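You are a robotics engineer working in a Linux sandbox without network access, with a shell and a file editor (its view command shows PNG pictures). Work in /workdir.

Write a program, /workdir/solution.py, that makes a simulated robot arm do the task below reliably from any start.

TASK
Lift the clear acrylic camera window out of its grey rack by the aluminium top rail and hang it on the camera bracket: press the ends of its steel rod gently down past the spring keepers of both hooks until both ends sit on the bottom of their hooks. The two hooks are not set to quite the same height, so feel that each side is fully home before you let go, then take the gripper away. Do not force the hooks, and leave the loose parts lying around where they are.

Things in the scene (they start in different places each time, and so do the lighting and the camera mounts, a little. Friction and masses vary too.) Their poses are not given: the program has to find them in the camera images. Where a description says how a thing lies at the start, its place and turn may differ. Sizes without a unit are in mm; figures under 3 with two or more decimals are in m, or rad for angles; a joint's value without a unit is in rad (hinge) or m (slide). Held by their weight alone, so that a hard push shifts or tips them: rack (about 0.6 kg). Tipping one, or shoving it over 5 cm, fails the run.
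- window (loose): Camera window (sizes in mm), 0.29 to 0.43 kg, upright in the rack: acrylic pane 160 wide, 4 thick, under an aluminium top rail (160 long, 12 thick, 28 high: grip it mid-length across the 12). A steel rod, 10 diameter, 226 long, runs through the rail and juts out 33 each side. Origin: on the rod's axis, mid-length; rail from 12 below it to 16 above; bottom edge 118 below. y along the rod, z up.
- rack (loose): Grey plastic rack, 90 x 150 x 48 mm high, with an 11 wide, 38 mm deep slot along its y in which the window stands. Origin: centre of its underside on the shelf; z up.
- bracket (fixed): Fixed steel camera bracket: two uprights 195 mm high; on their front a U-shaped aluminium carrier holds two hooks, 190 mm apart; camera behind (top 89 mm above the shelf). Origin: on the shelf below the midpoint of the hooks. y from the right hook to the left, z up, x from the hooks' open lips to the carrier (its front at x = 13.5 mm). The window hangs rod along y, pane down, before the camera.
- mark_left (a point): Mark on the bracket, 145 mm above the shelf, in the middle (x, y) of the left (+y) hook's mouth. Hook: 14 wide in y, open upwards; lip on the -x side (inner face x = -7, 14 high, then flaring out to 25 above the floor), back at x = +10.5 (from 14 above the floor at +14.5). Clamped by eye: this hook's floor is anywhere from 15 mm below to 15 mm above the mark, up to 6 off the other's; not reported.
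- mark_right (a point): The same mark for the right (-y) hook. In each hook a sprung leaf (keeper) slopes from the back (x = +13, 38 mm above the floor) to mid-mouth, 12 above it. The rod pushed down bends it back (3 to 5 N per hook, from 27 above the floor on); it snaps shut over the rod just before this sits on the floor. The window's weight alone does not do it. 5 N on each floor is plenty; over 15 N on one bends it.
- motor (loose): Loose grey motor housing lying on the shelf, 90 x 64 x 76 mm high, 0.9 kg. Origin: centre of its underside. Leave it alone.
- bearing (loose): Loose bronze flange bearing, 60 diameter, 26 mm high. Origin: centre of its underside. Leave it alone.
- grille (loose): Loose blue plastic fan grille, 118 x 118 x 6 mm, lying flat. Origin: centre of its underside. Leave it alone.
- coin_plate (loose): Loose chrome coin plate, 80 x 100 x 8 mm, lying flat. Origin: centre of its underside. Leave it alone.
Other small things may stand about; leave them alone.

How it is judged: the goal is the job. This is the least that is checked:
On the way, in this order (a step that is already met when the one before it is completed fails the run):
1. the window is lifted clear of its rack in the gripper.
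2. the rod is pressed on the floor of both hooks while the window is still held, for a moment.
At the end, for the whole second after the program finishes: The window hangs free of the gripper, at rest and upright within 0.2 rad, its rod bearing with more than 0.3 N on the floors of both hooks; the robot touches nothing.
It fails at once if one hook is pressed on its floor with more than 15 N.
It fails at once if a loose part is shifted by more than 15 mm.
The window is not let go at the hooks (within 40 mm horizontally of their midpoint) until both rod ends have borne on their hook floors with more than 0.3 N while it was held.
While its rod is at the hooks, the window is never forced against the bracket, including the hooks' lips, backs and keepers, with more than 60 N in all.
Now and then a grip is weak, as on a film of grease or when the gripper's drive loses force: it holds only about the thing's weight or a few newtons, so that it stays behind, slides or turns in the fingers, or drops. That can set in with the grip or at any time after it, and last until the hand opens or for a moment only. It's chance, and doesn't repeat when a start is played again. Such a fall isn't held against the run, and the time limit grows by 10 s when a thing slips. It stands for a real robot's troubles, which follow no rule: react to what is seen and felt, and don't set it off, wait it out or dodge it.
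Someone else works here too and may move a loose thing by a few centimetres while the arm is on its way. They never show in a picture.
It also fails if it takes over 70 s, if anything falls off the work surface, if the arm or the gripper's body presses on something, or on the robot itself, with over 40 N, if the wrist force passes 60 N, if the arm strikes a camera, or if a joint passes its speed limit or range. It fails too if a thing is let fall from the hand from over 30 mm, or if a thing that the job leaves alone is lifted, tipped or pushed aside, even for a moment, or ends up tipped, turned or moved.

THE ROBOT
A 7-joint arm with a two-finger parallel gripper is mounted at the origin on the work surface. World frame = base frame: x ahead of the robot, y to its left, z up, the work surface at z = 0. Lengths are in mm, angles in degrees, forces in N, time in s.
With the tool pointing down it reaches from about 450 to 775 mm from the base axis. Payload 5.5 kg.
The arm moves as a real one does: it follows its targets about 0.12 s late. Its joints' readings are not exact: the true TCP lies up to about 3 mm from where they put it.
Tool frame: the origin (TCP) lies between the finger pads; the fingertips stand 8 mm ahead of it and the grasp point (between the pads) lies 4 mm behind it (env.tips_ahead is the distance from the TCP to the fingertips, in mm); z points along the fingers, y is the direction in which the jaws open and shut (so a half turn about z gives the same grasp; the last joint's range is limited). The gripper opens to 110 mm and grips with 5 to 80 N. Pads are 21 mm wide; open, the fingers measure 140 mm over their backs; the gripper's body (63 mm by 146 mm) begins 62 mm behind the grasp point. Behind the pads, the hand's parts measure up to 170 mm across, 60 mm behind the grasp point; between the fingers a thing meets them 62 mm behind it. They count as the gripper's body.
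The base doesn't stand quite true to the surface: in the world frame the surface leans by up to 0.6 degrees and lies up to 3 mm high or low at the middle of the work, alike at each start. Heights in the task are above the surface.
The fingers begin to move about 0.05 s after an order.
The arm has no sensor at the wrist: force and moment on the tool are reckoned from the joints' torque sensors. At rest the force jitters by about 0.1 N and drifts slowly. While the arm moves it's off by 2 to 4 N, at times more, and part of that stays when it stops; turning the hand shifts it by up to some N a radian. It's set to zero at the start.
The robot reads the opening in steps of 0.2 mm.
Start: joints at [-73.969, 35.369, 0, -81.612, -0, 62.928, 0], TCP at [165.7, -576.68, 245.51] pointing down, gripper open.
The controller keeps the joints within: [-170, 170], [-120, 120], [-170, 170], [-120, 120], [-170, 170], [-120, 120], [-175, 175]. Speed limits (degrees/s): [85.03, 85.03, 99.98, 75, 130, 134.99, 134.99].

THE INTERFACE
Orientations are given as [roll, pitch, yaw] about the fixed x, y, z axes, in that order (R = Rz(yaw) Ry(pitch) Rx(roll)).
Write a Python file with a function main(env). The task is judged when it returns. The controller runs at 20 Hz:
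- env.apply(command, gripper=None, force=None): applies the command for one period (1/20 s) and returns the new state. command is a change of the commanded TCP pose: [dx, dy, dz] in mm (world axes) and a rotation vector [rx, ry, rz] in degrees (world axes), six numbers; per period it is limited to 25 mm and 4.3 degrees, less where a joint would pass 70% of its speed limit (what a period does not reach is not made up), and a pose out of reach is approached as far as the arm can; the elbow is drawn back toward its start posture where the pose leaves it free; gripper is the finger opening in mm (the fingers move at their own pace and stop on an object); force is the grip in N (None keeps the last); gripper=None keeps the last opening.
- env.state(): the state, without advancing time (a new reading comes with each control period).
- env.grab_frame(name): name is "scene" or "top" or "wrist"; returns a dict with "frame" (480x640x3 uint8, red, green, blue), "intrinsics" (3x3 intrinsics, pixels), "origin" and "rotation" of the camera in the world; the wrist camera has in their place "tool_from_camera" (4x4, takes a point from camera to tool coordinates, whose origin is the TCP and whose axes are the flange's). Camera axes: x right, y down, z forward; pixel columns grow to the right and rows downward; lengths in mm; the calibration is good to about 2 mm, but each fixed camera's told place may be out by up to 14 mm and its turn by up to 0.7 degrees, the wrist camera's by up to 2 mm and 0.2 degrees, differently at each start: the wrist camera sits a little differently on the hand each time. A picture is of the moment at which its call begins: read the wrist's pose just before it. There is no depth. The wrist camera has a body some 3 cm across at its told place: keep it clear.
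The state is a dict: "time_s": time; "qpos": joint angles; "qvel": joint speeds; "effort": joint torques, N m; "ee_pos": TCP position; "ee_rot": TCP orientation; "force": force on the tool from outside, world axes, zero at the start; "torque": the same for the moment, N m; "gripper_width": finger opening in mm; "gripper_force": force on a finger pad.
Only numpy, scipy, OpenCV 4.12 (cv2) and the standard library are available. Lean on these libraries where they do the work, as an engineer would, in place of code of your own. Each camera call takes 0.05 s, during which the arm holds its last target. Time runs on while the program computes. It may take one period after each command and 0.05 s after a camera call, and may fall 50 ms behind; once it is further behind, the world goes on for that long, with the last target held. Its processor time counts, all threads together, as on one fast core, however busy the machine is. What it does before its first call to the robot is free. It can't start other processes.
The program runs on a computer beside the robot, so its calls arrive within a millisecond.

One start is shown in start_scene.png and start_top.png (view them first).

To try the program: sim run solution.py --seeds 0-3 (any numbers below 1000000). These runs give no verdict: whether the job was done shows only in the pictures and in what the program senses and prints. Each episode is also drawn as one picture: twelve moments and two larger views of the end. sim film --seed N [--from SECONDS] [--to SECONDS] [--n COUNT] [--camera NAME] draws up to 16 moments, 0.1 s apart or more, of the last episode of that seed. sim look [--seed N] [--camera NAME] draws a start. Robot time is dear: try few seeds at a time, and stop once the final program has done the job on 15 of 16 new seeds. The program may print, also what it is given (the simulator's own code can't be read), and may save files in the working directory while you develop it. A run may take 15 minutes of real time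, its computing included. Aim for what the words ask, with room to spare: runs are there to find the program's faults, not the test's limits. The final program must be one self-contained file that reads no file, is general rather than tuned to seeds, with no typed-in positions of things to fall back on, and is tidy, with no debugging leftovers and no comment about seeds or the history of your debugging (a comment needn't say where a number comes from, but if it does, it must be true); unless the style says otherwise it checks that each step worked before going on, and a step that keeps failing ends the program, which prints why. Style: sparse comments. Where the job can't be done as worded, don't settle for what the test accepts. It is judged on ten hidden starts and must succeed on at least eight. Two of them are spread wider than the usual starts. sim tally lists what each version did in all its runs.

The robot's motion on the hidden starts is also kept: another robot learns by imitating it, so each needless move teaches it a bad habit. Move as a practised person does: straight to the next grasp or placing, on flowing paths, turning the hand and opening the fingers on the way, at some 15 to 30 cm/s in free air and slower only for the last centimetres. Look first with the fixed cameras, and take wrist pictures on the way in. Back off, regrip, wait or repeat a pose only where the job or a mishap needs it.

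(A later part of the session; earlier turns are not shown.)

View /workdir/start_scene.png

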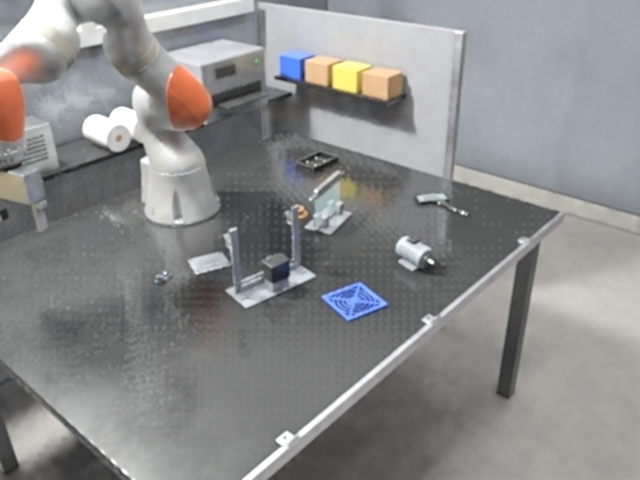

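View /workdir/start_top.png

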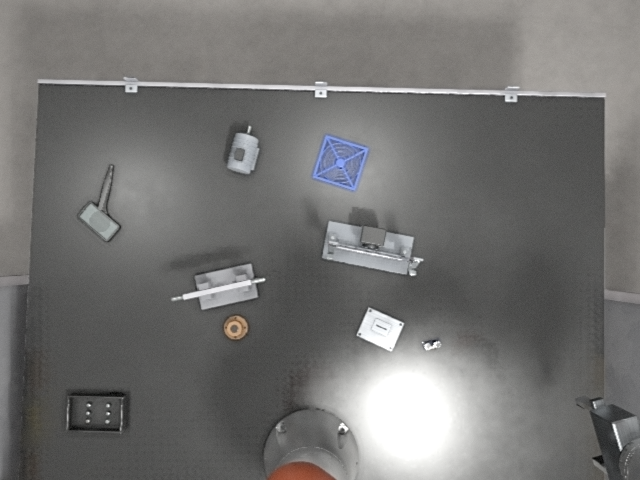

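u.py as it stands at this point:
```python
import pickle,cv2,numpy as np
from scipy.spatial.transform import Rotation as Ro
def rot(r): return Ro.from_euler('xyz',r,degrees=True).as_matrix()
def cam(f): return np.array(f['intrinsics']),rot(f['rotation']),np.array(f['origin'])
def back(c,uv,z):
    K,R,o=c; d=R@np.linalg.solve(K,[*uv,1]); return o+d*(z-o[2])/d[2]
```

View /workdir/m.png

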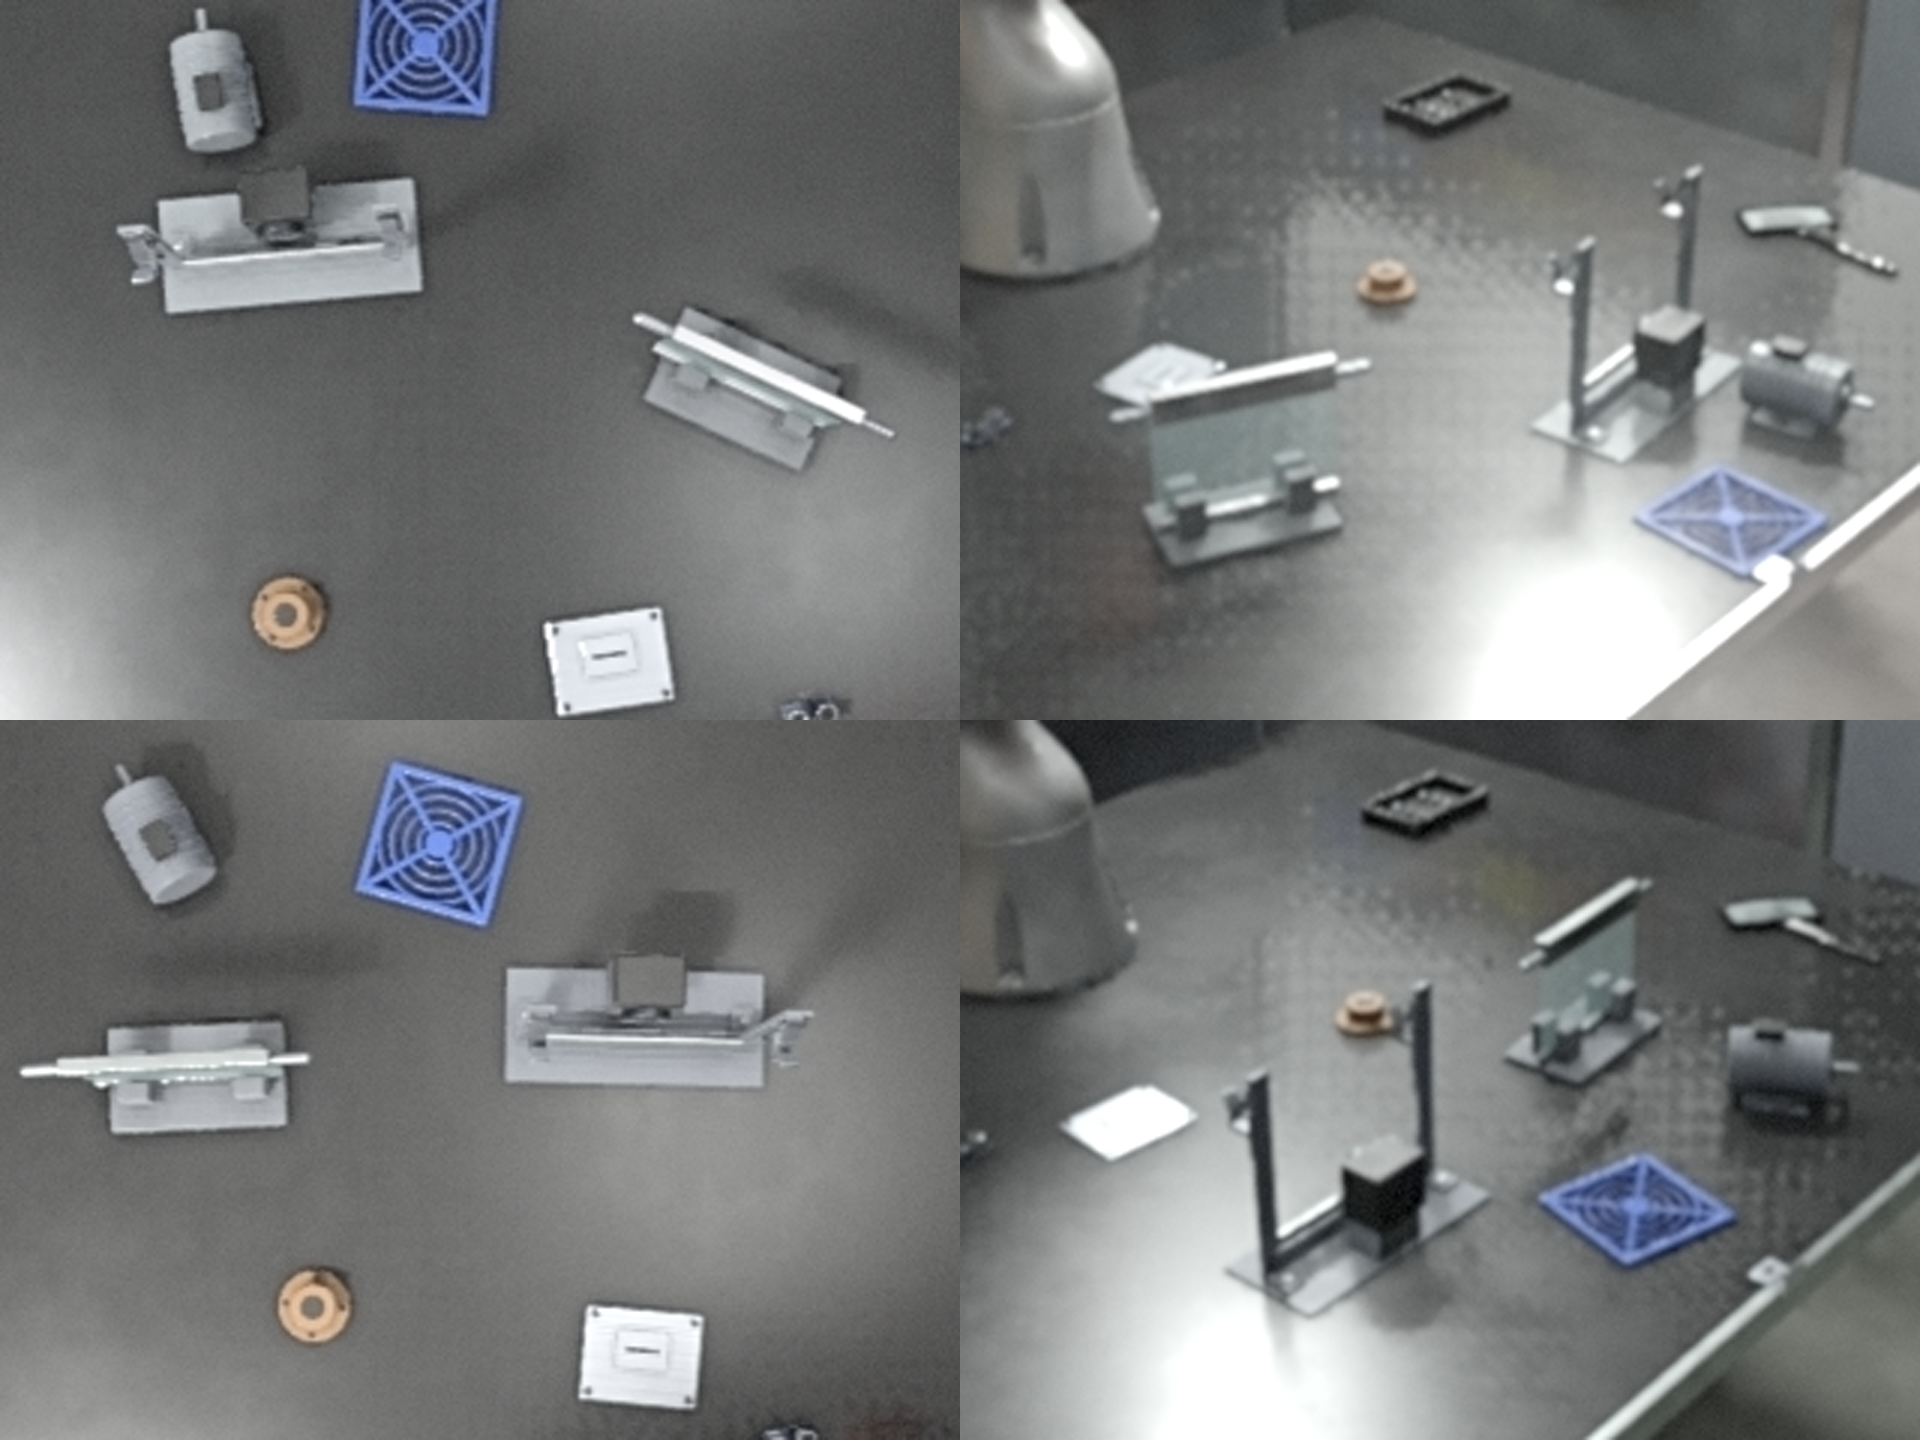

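```bash
cd /workdir; python3 -c "
from u import *
o=pickle.load(open('d/cap_476028.pkl','rb'));c=cam(o['top'])
for p,z in (((507,968),6),((764,974),6),((764,1088),6),((505,1081),6),((22,1072),128),((310,1058),128)):
    print(back(c,(160+p[0]/3-.33,110+(p[1]-720)/3-.33),z))
"
cat > survey.py <<'E'
import pickle, numpy as np
from scipy.spatial.transform import Rotation as Ro
def main(env):
    s=env.state(); P=s['ee_pos'].copy(); R=Ro.from_euler('xyz',s['ee_rot'],degrees=True)
    log=[];pics=[]
    def go(p,r,v=250):
        nonlocal P,R
        p=np.array(p,float); rv=(r*R.inv()).as_rotvec(degrees=True)
        n=int(max(np.linalg.norm(p-P)/v,np.linalg.norm(rv)/35)*20)+12
        u=np.linspace(0,1,n+1); u=u*u*(3-2*u)
        for d,uu in zip(np.diff(u),u[1:]): log.append((P+(p-P)*uu,env.apply(np.r_[(p-P)*d,rv*d])))
        P,R=p,r
        for i in range(10): log.append((P,env.apply(np.zeros(6))))
        s=env.state(); pics.append((s,env.grab_frame('wrist')))
        print(np.round(s['ee_pos']-P,2),np.round(s['ee_rot'],2),np.round(s['force'],2),np.round(s['torque'],3),np.round(s['qpos']))
    def ori(yaw,ty=0,tx=0): return Ro.from_euler('yx',[ty,tx],degrees=True)*Ro.from_euler('xyz',[180,0,yaw],degrees=True)
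    go([620,-250,300],ori(90))
    go([620,-150,300],ori(90))
    go([620,-150,230],ori(90))
    go([540,-150,240],ori(90,-25))
    go([690,-150,240],ori(90,15))
    go([620,-20,240],ori(90))
    go([580,150,260],ori(90))
    go([580,240,260],ori(90))
    go([580,240,180],ori(90))
    go([580,200,260],ori(120))
    go([600,-150,260],ori(180))
    go([540,-150,230],ori(180,-45))
    go([620,-100,260],ori(270))
    pickle.dump((log,pics),open('d/survey.pkl','wb'))
E
```

```text
[687.15521378 -37.95726667   6.        ]
[ 685.96671499 -261.22247375    6.        ]
[ 586.64650651 -261.09470916    6.        ]
[589.02614392 -37.46641588   6.        ]
[578.65988726 339.68228418 128.        ]
[593.19724474 119.01002022 128.        ]
```

```bash
cd /workdir; sed -i 's/go(\[540,-150,230\],ori(180,-45))/go([560,-150,230],ori(180,-25))/; s/go(\[540,-150,240\],ori(90,-25))/go([570,-150,240],ori(90,-22))/' survey.py; sim run survey.py --seeds 1; python3 -c "
from u import *
log,p=pickle.load(open('d/survey.pkl','rb'))
im=[f['frame'] for s,f in p][1:]
cv2.imwrite('m.png',np.vstack([np.hstack(im[i:i+3]) for i in range(0,12,3)])[...,::-1])"
```

View /workdir/m.png

```text
seed 1: ran (28.5 s)
  peaks (forces smoothed over 0.04 s; joint_speed as a share of its limit): {'wrist_N': 1.44, 'joint_speed': 0.7}
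  printed:
    [-0.01 -0.01  0.01] [-180.    0.   90.] [-2.37 -0.01 -0.02] [0.009 0.054 0.178] [-23.  42.   2. -62.  -1.  76.  69.]
    [ 0.   -0.01  0.01] [180.   0.  90.] [-1.45 -0.94 -1.12] [-0.115  0.058  0.098] [-14.  37.   1. -70.  -1.  73.  77.]
    [-0.   -0.01  0.  ] [-180.    0.   90.] [-1.66  0.01  0.84] [0.066 0.017 0.126] [-14.  41.   1. -74.  -1.  65.  77.]
    [-0.  0.  0.] [158.   0.  90.] [-1.32  0.12  0.93] [0.058 0.548 0.111] [ -22.   25.    6. -103.    8.   31.   66.]
    [-7.12 -0.1  -0.01] [-1.6729e+02 -2.0000e-02  9.0010e+01] [-1.57 -0.13 -0.05] [ 0.007 -0.278  0.125] [-11.  60.  -1. -39.  -2.  94.  78.]
    [-5.98 -2.12 -0.  ] [ 1.7795e+02 -1.0000e-02  9.0010e+01] [ 0.09 -0.86 -0.14] [-0.038  0.042 -0.024] [ -3.  36.   1. -81.  -0.  61.  88.]
    [-5.98 -2.13  0.  ] [ 1.7795e+02 -1.0000e-02  9.0010e+01] [0.14 0.03 0.86] [ 0.067  0.025 -0.016] [ 14.  32.   1. -84.  -1.  61. 106.]
    [-5.98 -2.12 -0.  ] [ 1.7795e+02 -1.0000e-02  9.0010e+01] [-1.24  0.19 -0.17] [0.002 0.082 0.094] [ 22.  36.   1. -78.  -2.  64. 114.]
    [-5.98 -2.13 -0.  ] [ 1.7795e+02 -1.0000e-02  9.0010e+01] [-1.59  0.23  0.82] [0.068 0.065 0.104] [ 23.  41.   0. -82.  -1.  55. 114.]
    [-5.97 -2.13  0.01] [ 1.7795e+02 -1.0000e-02  1.2001e+02] [1.2  0.75 0.27] [ 0.021  0.027 -0.1  ] [ 15.  34.   5. -81.  -3.  63.  81.]
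    [-5.98 -2.12  0.  ] [ 1.7795e+02 -1.0000e-02 -1.7999e+02] [ 2.99  6.18 -0.28] [ 0.088 -0.109 -0.562] [-20.  37.   8. -77.  -3.  67. -13.]
    [-5.98 -2.12 -0.  ] [ 177.95   24.99 -179.99] [0.46 7.57 2.88] [ 0.456  0.787 -0.475] [ -31.   24.   13. -108.   11.   26.  -30.]
    [-5.98 -2.13 -0.  ] [ 1.7795e+02 -1.0000e-02 -8.9990e+01] [-4.28  7.91  0.1 ] [ 0.205  0.052 -0.525] [-16.  39.  12. -74.  -8.  70. -94.]
seed 1 drawn, picture: /workdir/pics/film_3_1.png
1 run
```

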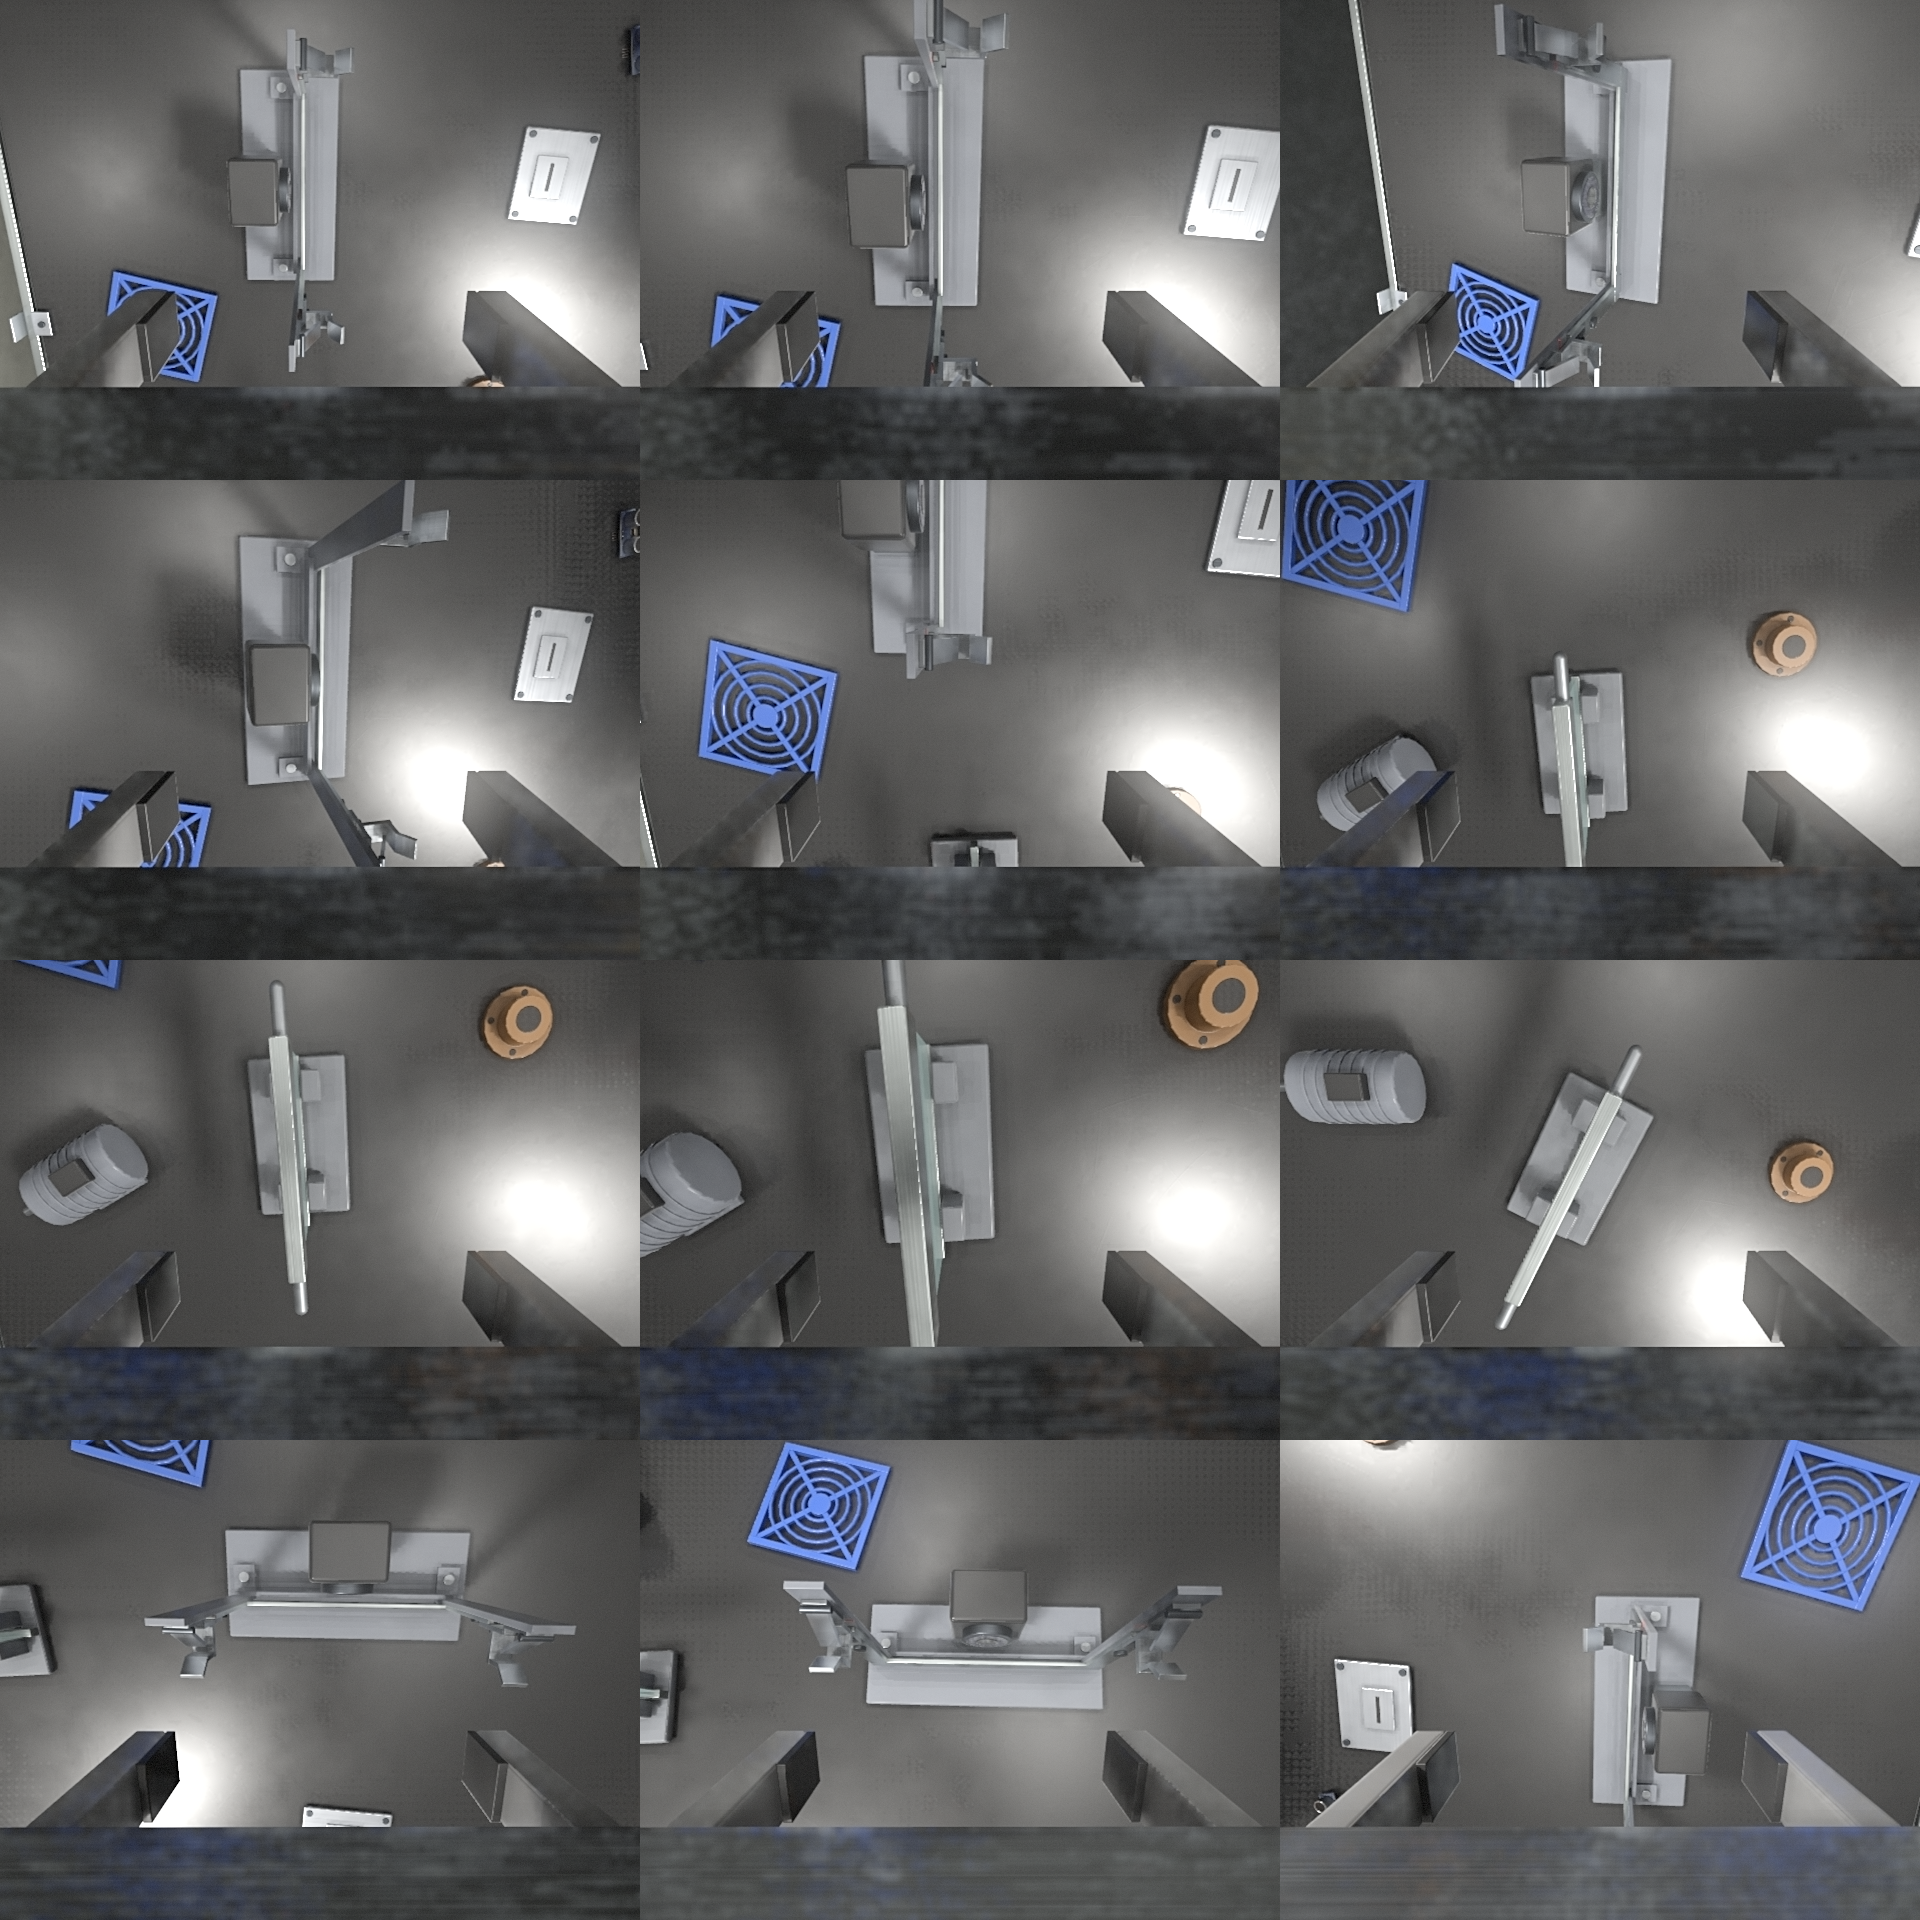

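```bash
cd /workdir; cat >> u.py <<'E'
def wcam(s,f):
    T=np.array(f['tool_from_camera']);R=rot(s['ee_rot'])
    return np.array(f['intrinsics']),R@T[:3,:3],s['ee_pos']+R@T[:3,3]
def proj(c,X):
    K,R,o=c; p=(np.asarray(X)-o)@R@K.T; return p[...,:2]/p[...,2:]
def tri(obs):
    from scipy.optimize import least_squares
    r=least_squares(lambda X:np.concatenate([proj(c,X)-uv for c,uv in obs]),[600,0,0]); return r.x.round(1),r.fun.round(1)
E
python3 -c "
from u import *
log,p=pickle.load(open('d/survey.pkl','rb'))
im=[f['frame'] for s,f in p]
z=lambda a:cv2.resize(a,None,fx=4,fy=4,interpolation=cv2.INTER_CUBIC)
cv2.imwrite('m.png',np.vstack([z(im[10][70:260,120:600]),z(im[11][120:280,120:600])])[...,::-1])
cv2.imwrite('m2.png',np.hstack([z(im[1][0:390,220:370]),z(im[3][0:390,205:405]),z(im[8][0:390,235:365])])[...,::-1])
C=[wcam(*a) for a in p]
def T(n,*o): print(n,*tri([(C[i],(u,v)) for i,u,v in o]))
T('pl +x -y',(1,240,69),(2,223,56),(4,240,56),(10,470,92),(11,462,168))
T('pl -x -y',(2,344,59),(3,391,59),(10,459,200),(11,463,269))
T('pl -x +y',(1,334,280),(2,336,305),(3,377,302),(10,230,196),(11,226,263),(12,316,156))
T('pl +x +y',(1,248,279),(2,235,304),(4,248,304),(10,225,89),(11,232,165),(12,419,158))
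T('cam +x -y',(1,229,160),(2,207,167),(3,241,159),(10,390,82),(11,386,131))
T('cam -x +y',(1,276,225),(2,268,247),(3,287,235),(10,311,141),(11,311,177))
T('up -y outer',(1,290,30),(3,219,5),(10,575,190),(11,581,151))
T('up +y outer',(1,292,371),(5,271,197),(10,145,181),(11,144,145))
"
```

View /workdir/m.png

View /workdir/m2.png

```text
pl +x -y [ 698.7 -279.3    6.3] [ 1.4 -0.1  2.7 -0.8  0.2 -0.6  0.6 -1.8 -2.1 -2.5]
pl -x -y [ 599.3 -276.6    9.1] [ 1.9 -0.8  0.9  0.1 -0.9 -0.6 -0.  -2.5]
pl -x +y [602.3 -55.3   8. ] [ 1.2 -0.3  2.5  0.5  1.   1.2  1.2 -1.   0.9 -2.1  1.4 -0.8]
pl +x +y [701.  -55.8   6. ] [ 1.3 -0.3  2.4  0.1  1.5 -0.   1.2 -0.5  1.3 -2.2  2.3 -2.2]
cam +x -y [ 696.7 -195.4   90.9] [ 1.3 -0.4  1.2 -0.9  2.   2.4  1.3 -1.4 -0.1 -2.7]
cam -x +y [ 657.1 -139.1   93.9] [ 2.3  0.2  1.   0.4  0.9  1.   0.7 -2.5  0.9 -1.2]
up -y outer [ 635.3 -270.1  198.4] [ 4.3 -0.7  2.7  1.4  1.  -2.   0.3 -4.2]
up +y outer [638.6 -60.8 195.3] [ 2.5 -0.2  2.2  0.5  0.7 -2.3 -0.1 -2.3]
```

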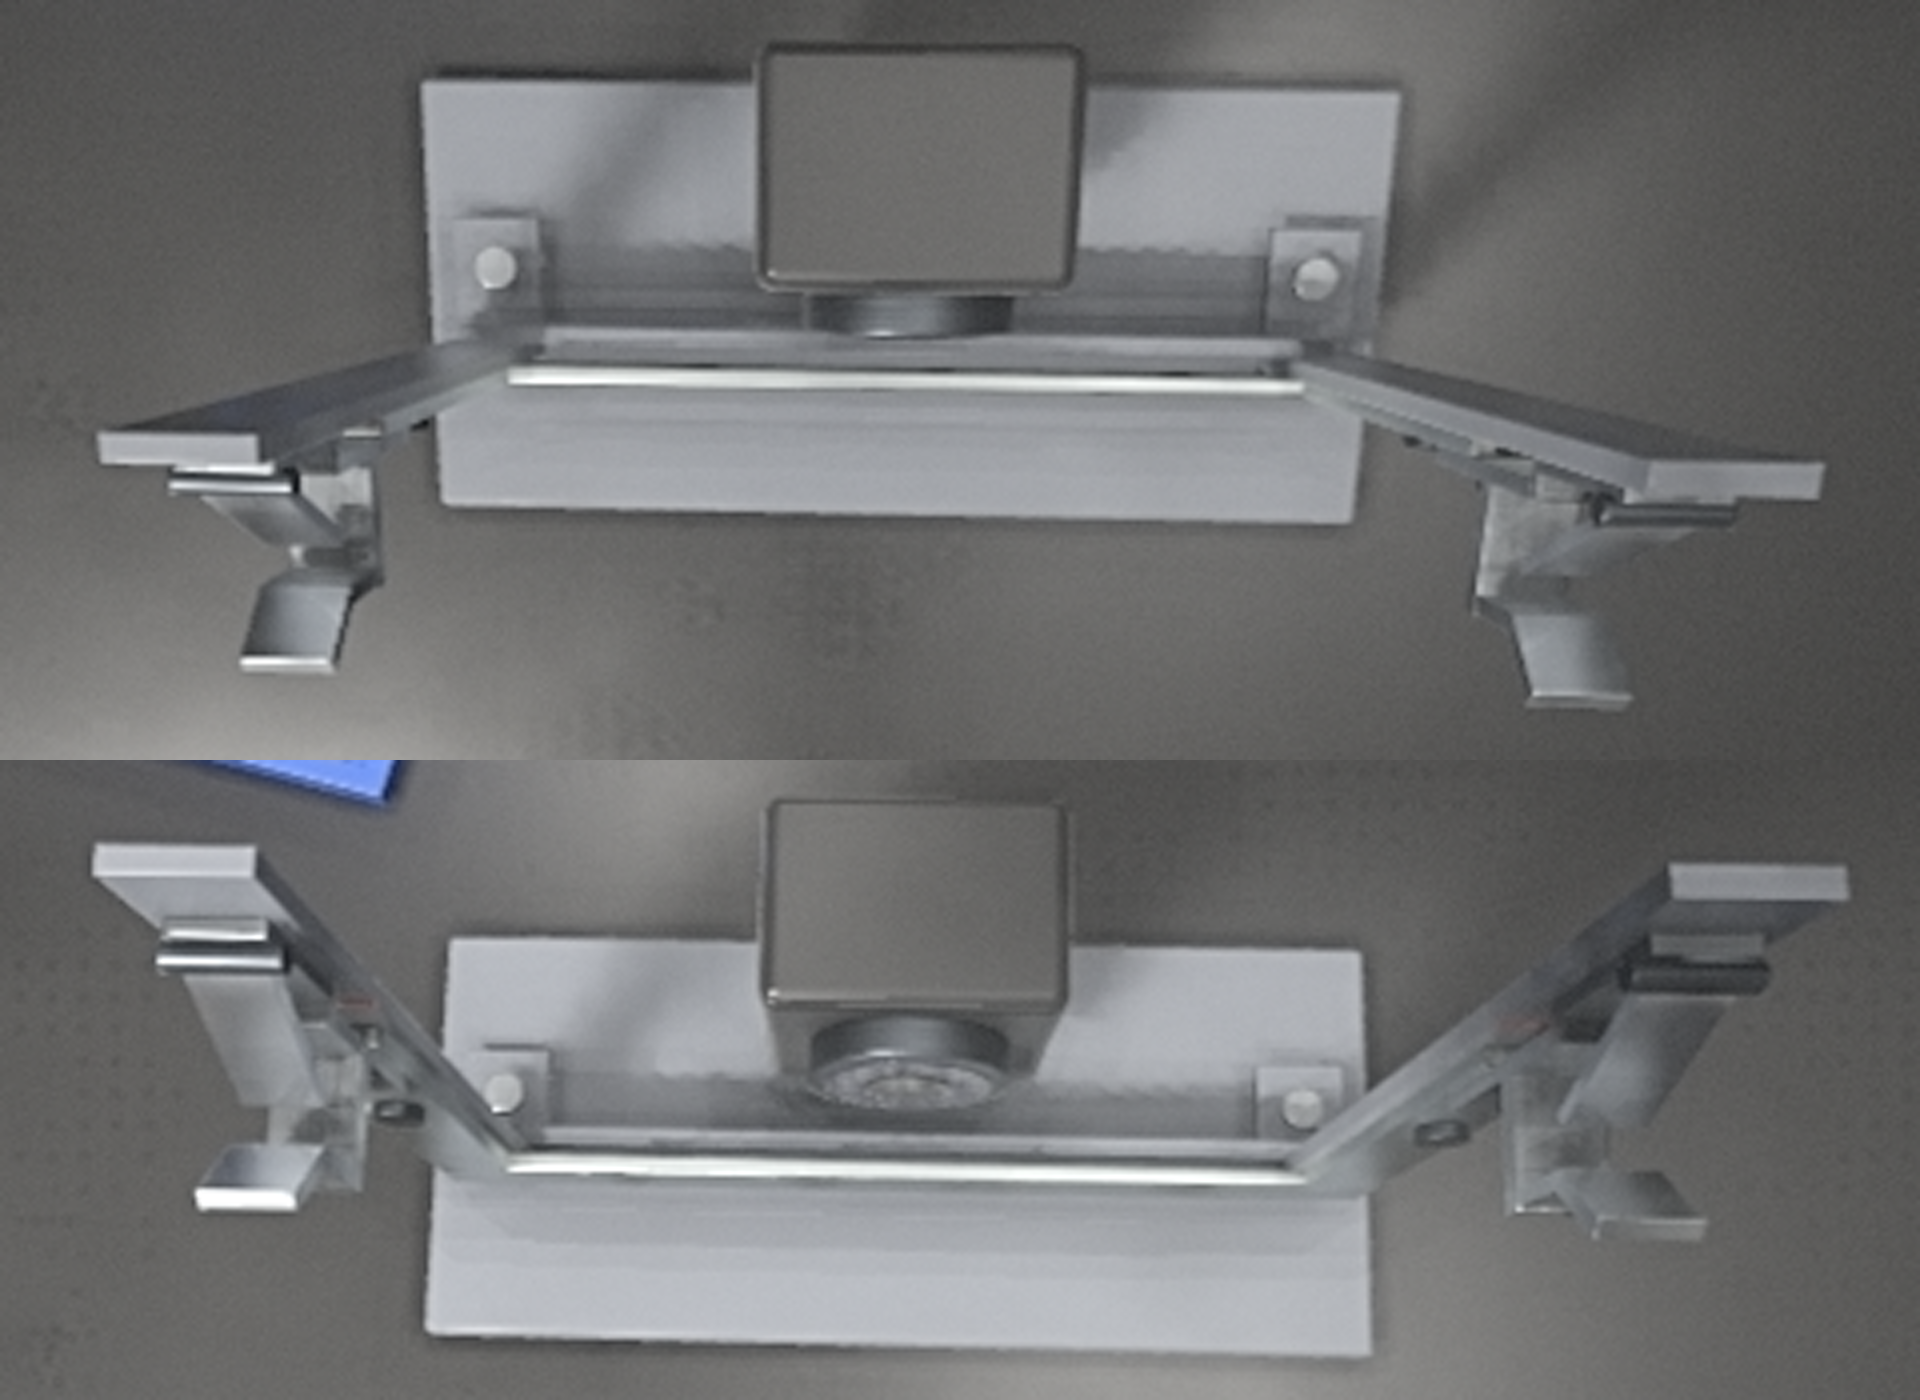

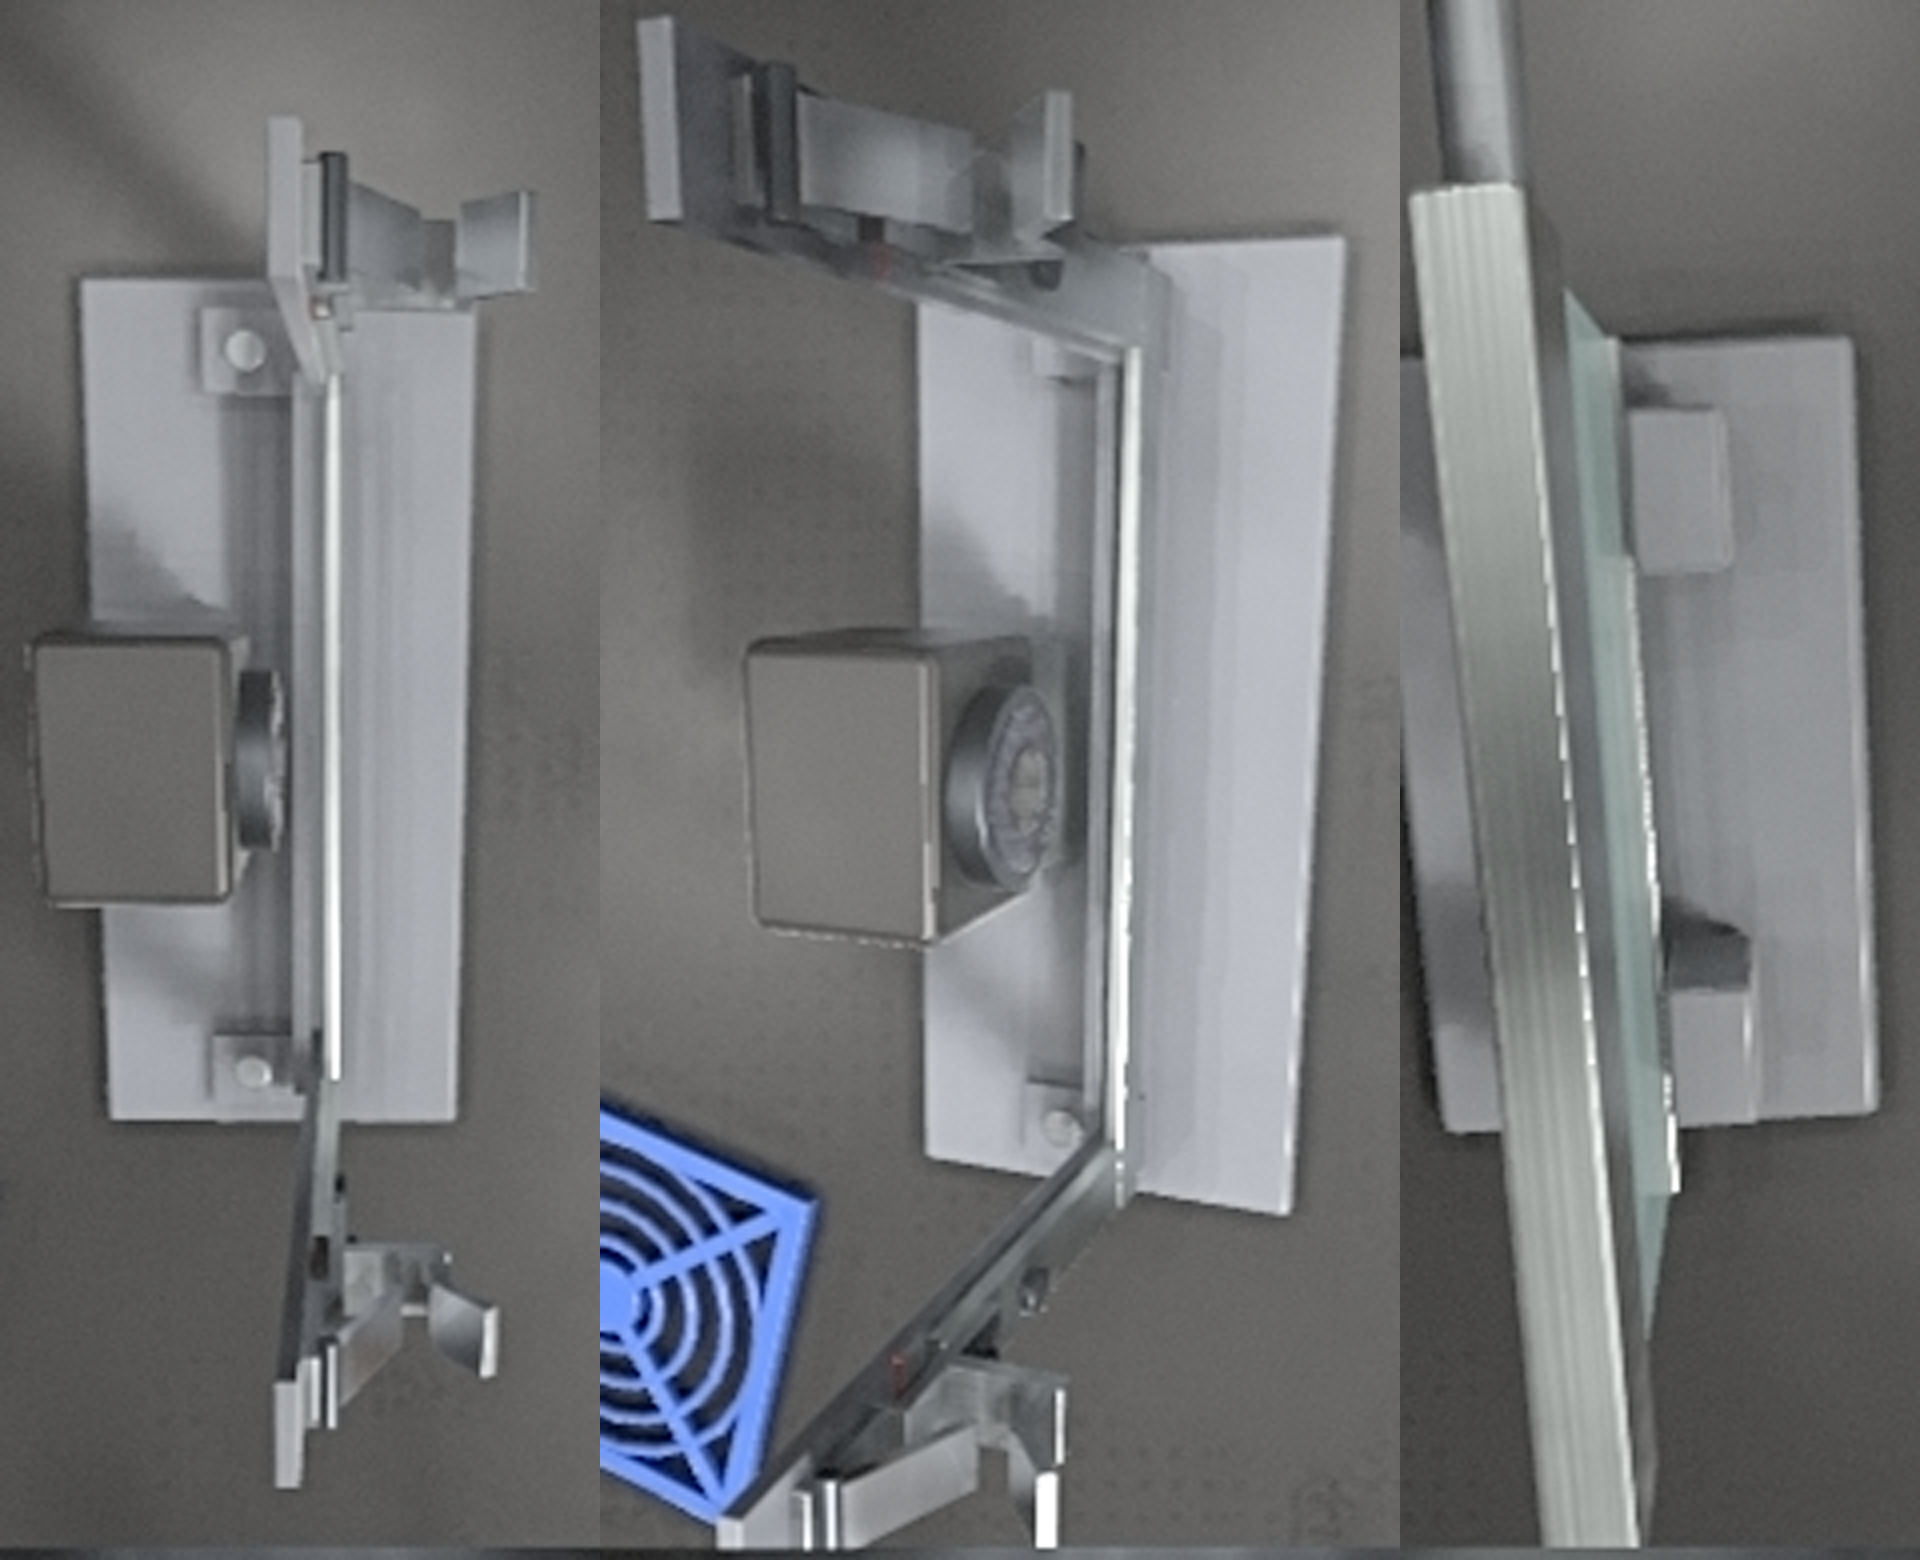

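```bash
cd /workdir; cat > ba.py <<'E'
from u import *
from scipy.optimize import least_squares
log,p=pickle.load(open('d/survey.pkl','rb'))
C=[wcam(*a) for a in p]
def Z(i,u,v):
    ox,oy={10:(120,70),11:(120,120-190),1:(220,0),3:(205-150,0)}[i]
    return i,(u+.5)/4-.5+ox,(v+.5)/4-.5+oy
# name: (x,ysign*y,z)
O=[]
def A(x,y,s,z,*o):
    for a in o:O.append((x,y,s,z,Z(*a)))
A('px1','py',1,'pz',(10,422,81),(11,449,938),(1,110,1119),(3,926,1155))
A('px1','py',-1,'pz',(10,1400,93),(11,1361,952),(1,80,279))
A('px0','py',1,'pz',(10,443,504),(11,426,1331),(1,456,1120),(3,1290,1215))
A('px0','py',-1,'pz',(10,1353,522),(11,1371,1355),(3,1344,236))
A('ux1','uy1',1,'uz',(10,98,432),(11,96,845),(1,277,1486))
A('ux0','uy1',1,'uz',(10,102,461),(11,93,872),(1,299,1486))
A('ux1','uy0',1,'uz',(10,258,434),(11,255,847),(1,275,1383))
A('ux1','uy1',-1,'uz',(10,1824,464),(11,1846,867),(1,269,118),(3,639,20))
A('ux0','uy1',-1,'uz',(10,1819,498),(11,1849,899),(1,300,118),(3,671,16))
A('ux1','uy0',-1,'uz',(10,1650,461),(11,1671,865),(3,648,221))
A('ux0','uy0',-1,'uz',(10,1646,495),(11,1672,897),(3,681,219))
A('lx','ly1',1,'lzl',(10,241,669),(11,197,1208),(1,495,1375))
A('lx','ly0',1,'lzl',(10,333,671),(11,295,1210),(1,496,1307))
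A('lx','ly1',-1,'lzr',(10,1630,707),(11,1704,1237),(1,533,191),(3,1070,91))
A('lx','ly0',-1,'lzr',(10,1528,707),(11,1596,1235),(1,531,291),(3,1071,220))
A('cx1','cy',1,'cz',(10,755,43),(11,768,799),(1,45,905),(3,752,925))
A('cx1','cy',-1,'cz',(10,1086,47),(11,1068,803),(1,30,638),(3,744,646))
A('cx0','cy',1,'cz',(10,759,289),(11,762,1004),(1,230,903),(3,932,940))
A('cx0','cy',-1,'cz',(10,1076,293),(11,1067,1008),(1,231,640),(3,937,652))
A('bx','by',1,'bz',(10,510,375),(11,510,1163),(1,334,1079))
A('bx','by',-1,'bz',(10,1303,386),(11,1305,1175),(3,1133,349))
d=dict(px1=80,px0=-20,py=111,pz=6,ux1=22,ux0=17,uy1=105,uy0=85,uz=195,lx=-15,ly1=102,ly0=88,lzl=170,lzr=170,cx1=78,cx0=35,cy=28,cz=89,bx=15,by=85,bz=40)
K=[k for k in d if k not in('uz','ux0')]
for mode in (0,1,2):
  def res(v):
    m=dict(d);m.update(zip(K,v[14:]));R=Ro.from_rotvec(v[3:6]).as_matrix();r=[]
    for x,y,s,z,(i,u,w) in O:
        X=R@[m[x],s*m[y],m[z]]+v[:3];Kk,Rc,o=C[i]
        q=Ro.from_rotvec(v[9:12]).apply((X-o)@Rc-v[6:9]);n=q[:2]/q[2];n=n*(1+v[12]*n@n+v[13])
        r+=list(n*Kk[0,0]+Kk[:2,2]-[u,w])
    return np.r_[r,v[6:9]*(.3 if mode else 100),v[9:12]*(150 if mode else 1e5),v[12:14]*(1 if mode==2 else 1e5)]
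  r=least_squares(res,np.r_[620,-167,0,np.zeros(11),[d[k] for k in K]])
  print(r.fun[:-8].std(),r.x[:14].round(4).tolist(),dict(zip(K,r.x[14:].round(1).tolist())))
t=np.array([s['time_s'] for c,s in log]);
for c,s in log[100:135]: print(c.round(1),s['ee_pos'].round(2),s['force'].round(2),s['torque'].round(3))
E
python3 ba.py; python3 -c "import matplotlib"
```

```text
1.7507976196938002 [619.1991, -166.337, 2.7703, -0.0044, -0.0083, -0.0127, 0.0162, -0.0095, -0.0012, -0.0, -0.0, -0.0, -0.0, -0.0] {'px1': 79.6, 'px0': -18.5, 'py': 110.9, 'pz': 6.1, 'ux1': 20.9, 'uy1': 104.5, 'uy0': 84.5, 'lx': -17.9, 'ly1': 101.9, 'ly0': 87.8, 'lzl': 162.0, 'lzr': 164.8, 'cx1': 78.7, 'cx0': 37.1, 'cy': 28.7, 'cz': 88.4, 'bx': 15.8, 'by': 86.3, 'bz': 39.3}
0.4922147149889102 [621.7702, -167.6395, 0.789, -0.0024, -0.0206, -0.017, 1.9754, -1.1118, 3.1848, -0.002, 0.0002, -0.0024, 0.0, -0.0] {'px1': 77.0, 'px0': -20.6, 'py': 110.5, 'pz': 5.8, 'ux1': 20.9, 'uy1': 103.5, 'uy0': 83.7, 'lx': -18.1, 'ly1': 100.9, 'ly0': 87.0, 'lzl': 163.2, 'lzr': 165.3, 'cx1': 76.9, 'cx0': 35.6, 'cy': 28.6, 'cz': 88.1, 'bx': 14.3, 'by': 85.9, 'bz': 39.5}
0.48902329746984646 [621.5944, -167.5862, 0.766, -0.0024, -0.0198, -0.0172, 2.0962, -1.0059, 2.0553, -0.0023, 0.0004, -0.0023, 0.0133, 0.0018] {'px1': 77.0, 'px0': -20.4, 'py': 110.3, 'pz': 6.2, 'ux1': 20.9, 'uy1': 103.5, 'uy0': 83.7, 'lx': -18.1, 'ly1': 100.9, 'ly0': 87.0, 'lzl': 163.2, 'lzr': 165.4, 'cx1': 77.0, 'cx0': 35.7, 'cy': 28.6, 'cz': 88.1, 'bx': 14.4, 'by': 85.9, 'bz': 39.5}
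[ 620.  -150.   285.4] [ 620.06 -150.02  293.94] [-0.57  0.91  2.48] [ 0.154 -0.026  0.062]
[ 620. -150.  280.] [ 620.08 -150.03  290.13] [-0.24  0.99  1.96] [ 0.134 -0.04   0.039]
[ 620.  -150.   274.2] [ 620.09 -150.02  285.55] [-1.01  1.27  1.34] [0.116 0.012 0.103]
[ 620.  -150.   268.1] [ 620.09 -150.02  280.33] [-1.29  0.26  1.51] [0.097 0.015 0.109]
[ 620.  -150.   261.9] [ 620.08 -150.03  274.67] [-0.72 -0.69  1.14] [ 0.057 -0.005  0.054]
[ 620.  -150.   255.8] [ 620.08 -150.02  268.75] [-0.32 -0.49  2.04] [ 0.157 -0.04   0.017]
[ 620. -150.  250.] [ 620.06 -150.02  262.69] [-1.53 -1.02  0.86] [ 0.081 -0.005  0.094]
[ 620.  -150.   244.6] [ 620.05 -150.02  256.71] [-0.92 -0.25 -0.04] [0.027 0.01  0.067]
[ 620.  -150.   239.8] [ 620.03 -150.    250.97] [-0.23  0.46 -0.32] [ 0.02  -0.013  0.014]
[ 620.  -150.   235.8] [ 620.01 -150.    245.63] [-2.91  0.97 -0.2 ] [0.059 0.05  0.249]
[ 620.  -150.   232.7] [ 619.99 -149.99  240.87] [-1.78  0.28 -1.2 ] [-0.009  0.045  0.149]
[ 620.  -150.   230.7] [ 619.99 -150.    236.88] [-1.22 -0.22  0.1 ] [0.082 0.005 0.094]
[ 620. -150.  230.] [ 619.95 -149.99  233.77] [-0.52 -0.23  0.23] [ 0.1   -0.025  0.034]
[ 620. -150.  230.] [ 619.92 -149.98  231.73] [-0.59 -0.85 -0.18] [ 0.037 -0.006  0.016]
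[ 620. -150.  230.] [ 619.92 -149.98  230.68] [-1.   -0.72  0.08] [ 0.057 -0.001  0.05 ]
[ 620. -150.  230.] [ 619.94 -149.99  230.26] [-1.23 -0.17  0.45] [0.048 0.019 0.101]
[ 620. -150.  230.] [ 619.97 -150.    230.1 ] [-1.49  0.07  0.51] [0.058 0.012 0.122]
[ 620. -150.  230.] [ 619.98 -150.    230.04] [-1.95 -0.26  0.79] [0.055 0.02  0.134]
[ 620. -150.  230.] [ 619.99 -150.    230.02] [-1.54  0.04  0.72] [0.071 0.014 0.113]
[ 620. -150.  230.] [ 620.   -150.01  230.02] [-1.66 -0.05  0.97] [0.067 0.02  0.114]
[ 620. -150.  230.] [ 620.   -150.    230.01] [-1.65 -0.07  0.79] [0.06  0.006 0.125]
[ 620. -150.  230.] [ 620. -150.  230.] [-1.62  0.01  0.84] [0.056 0.018 0.127]
[ 620. -150.  230.] [ 620.   -150.01  230.  ] [-1.66  0.01  0.84] [0.066 0.017 0.126]
[ 619.7 -150.   230.1] [ 620.   -150.    230.01] [-1.54 -0.3   0.54] [0.06  0.012 0.124]
[ 619.  -150.   230.2] [ 619.89 -150.05  230.01] [-1.5  -0.2   0.98] [ 0.067 -0.004  0.156]
[ 617.9 -150.   230.4] [ 619.52 -149.97  230.02] [-0.63  0.33  0.69] [ 0.067 -0.027  0.127]
[ 616.3 -150.   230.7] [ 618.87 -149.94  230.17] [ 0.58 -0.47  0.4 ] [ 0.033 -0.044  0.004]
[ 614.4 -150.   231.1] [ 617.78 -149.96  230.38] [1.21 0.98 0.07] [ 0.037 -0.031 -0.008]
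[ 612.2 -150.   231.6] [ 616.31 -149.96  230.67] [ 1.28  0.45 -0.11] [ 0.012 -0.007 -0.033]
[ 609.7 -150.   232.1] [ 614.5  -149.97  231.04] [1.02 1.32 0.59] [ 0.086 -0.    -0.009]
[ 607.  -150.   232.6] [ 612.38 -149.98  231.48] [-0.77  0.06  0.67] [0.064 0.071 0.105]
[ 604.2 -150.   233.2] [ 609.99 -149.99  231.96] [-0.15 -0.14 -0.12] [-0.026  0.104  0.044]
[ 601.2 -150.   233.8] [ 607.38 -149.99  232.49] [ 1.04  0.49 -0.08] [ 0.017  0.094 -0.055]
[ 598.1 -150.   234.4] [ 604.58 -150.    233.06] [-0.39  1.37 -0.43] [-0.005  0.177  0.085]
[ 595. -150.  235.] [ 601.65 -149.99  233.65] [ 0.01  0.26 -0.7 ] [-0.046  0.206  0.009]
Traceback (most recent call last):
  File "<string>", line 1, in <module>
    import matplotlib
ModuleNotFoundError: No module named 'matplotlib'
```

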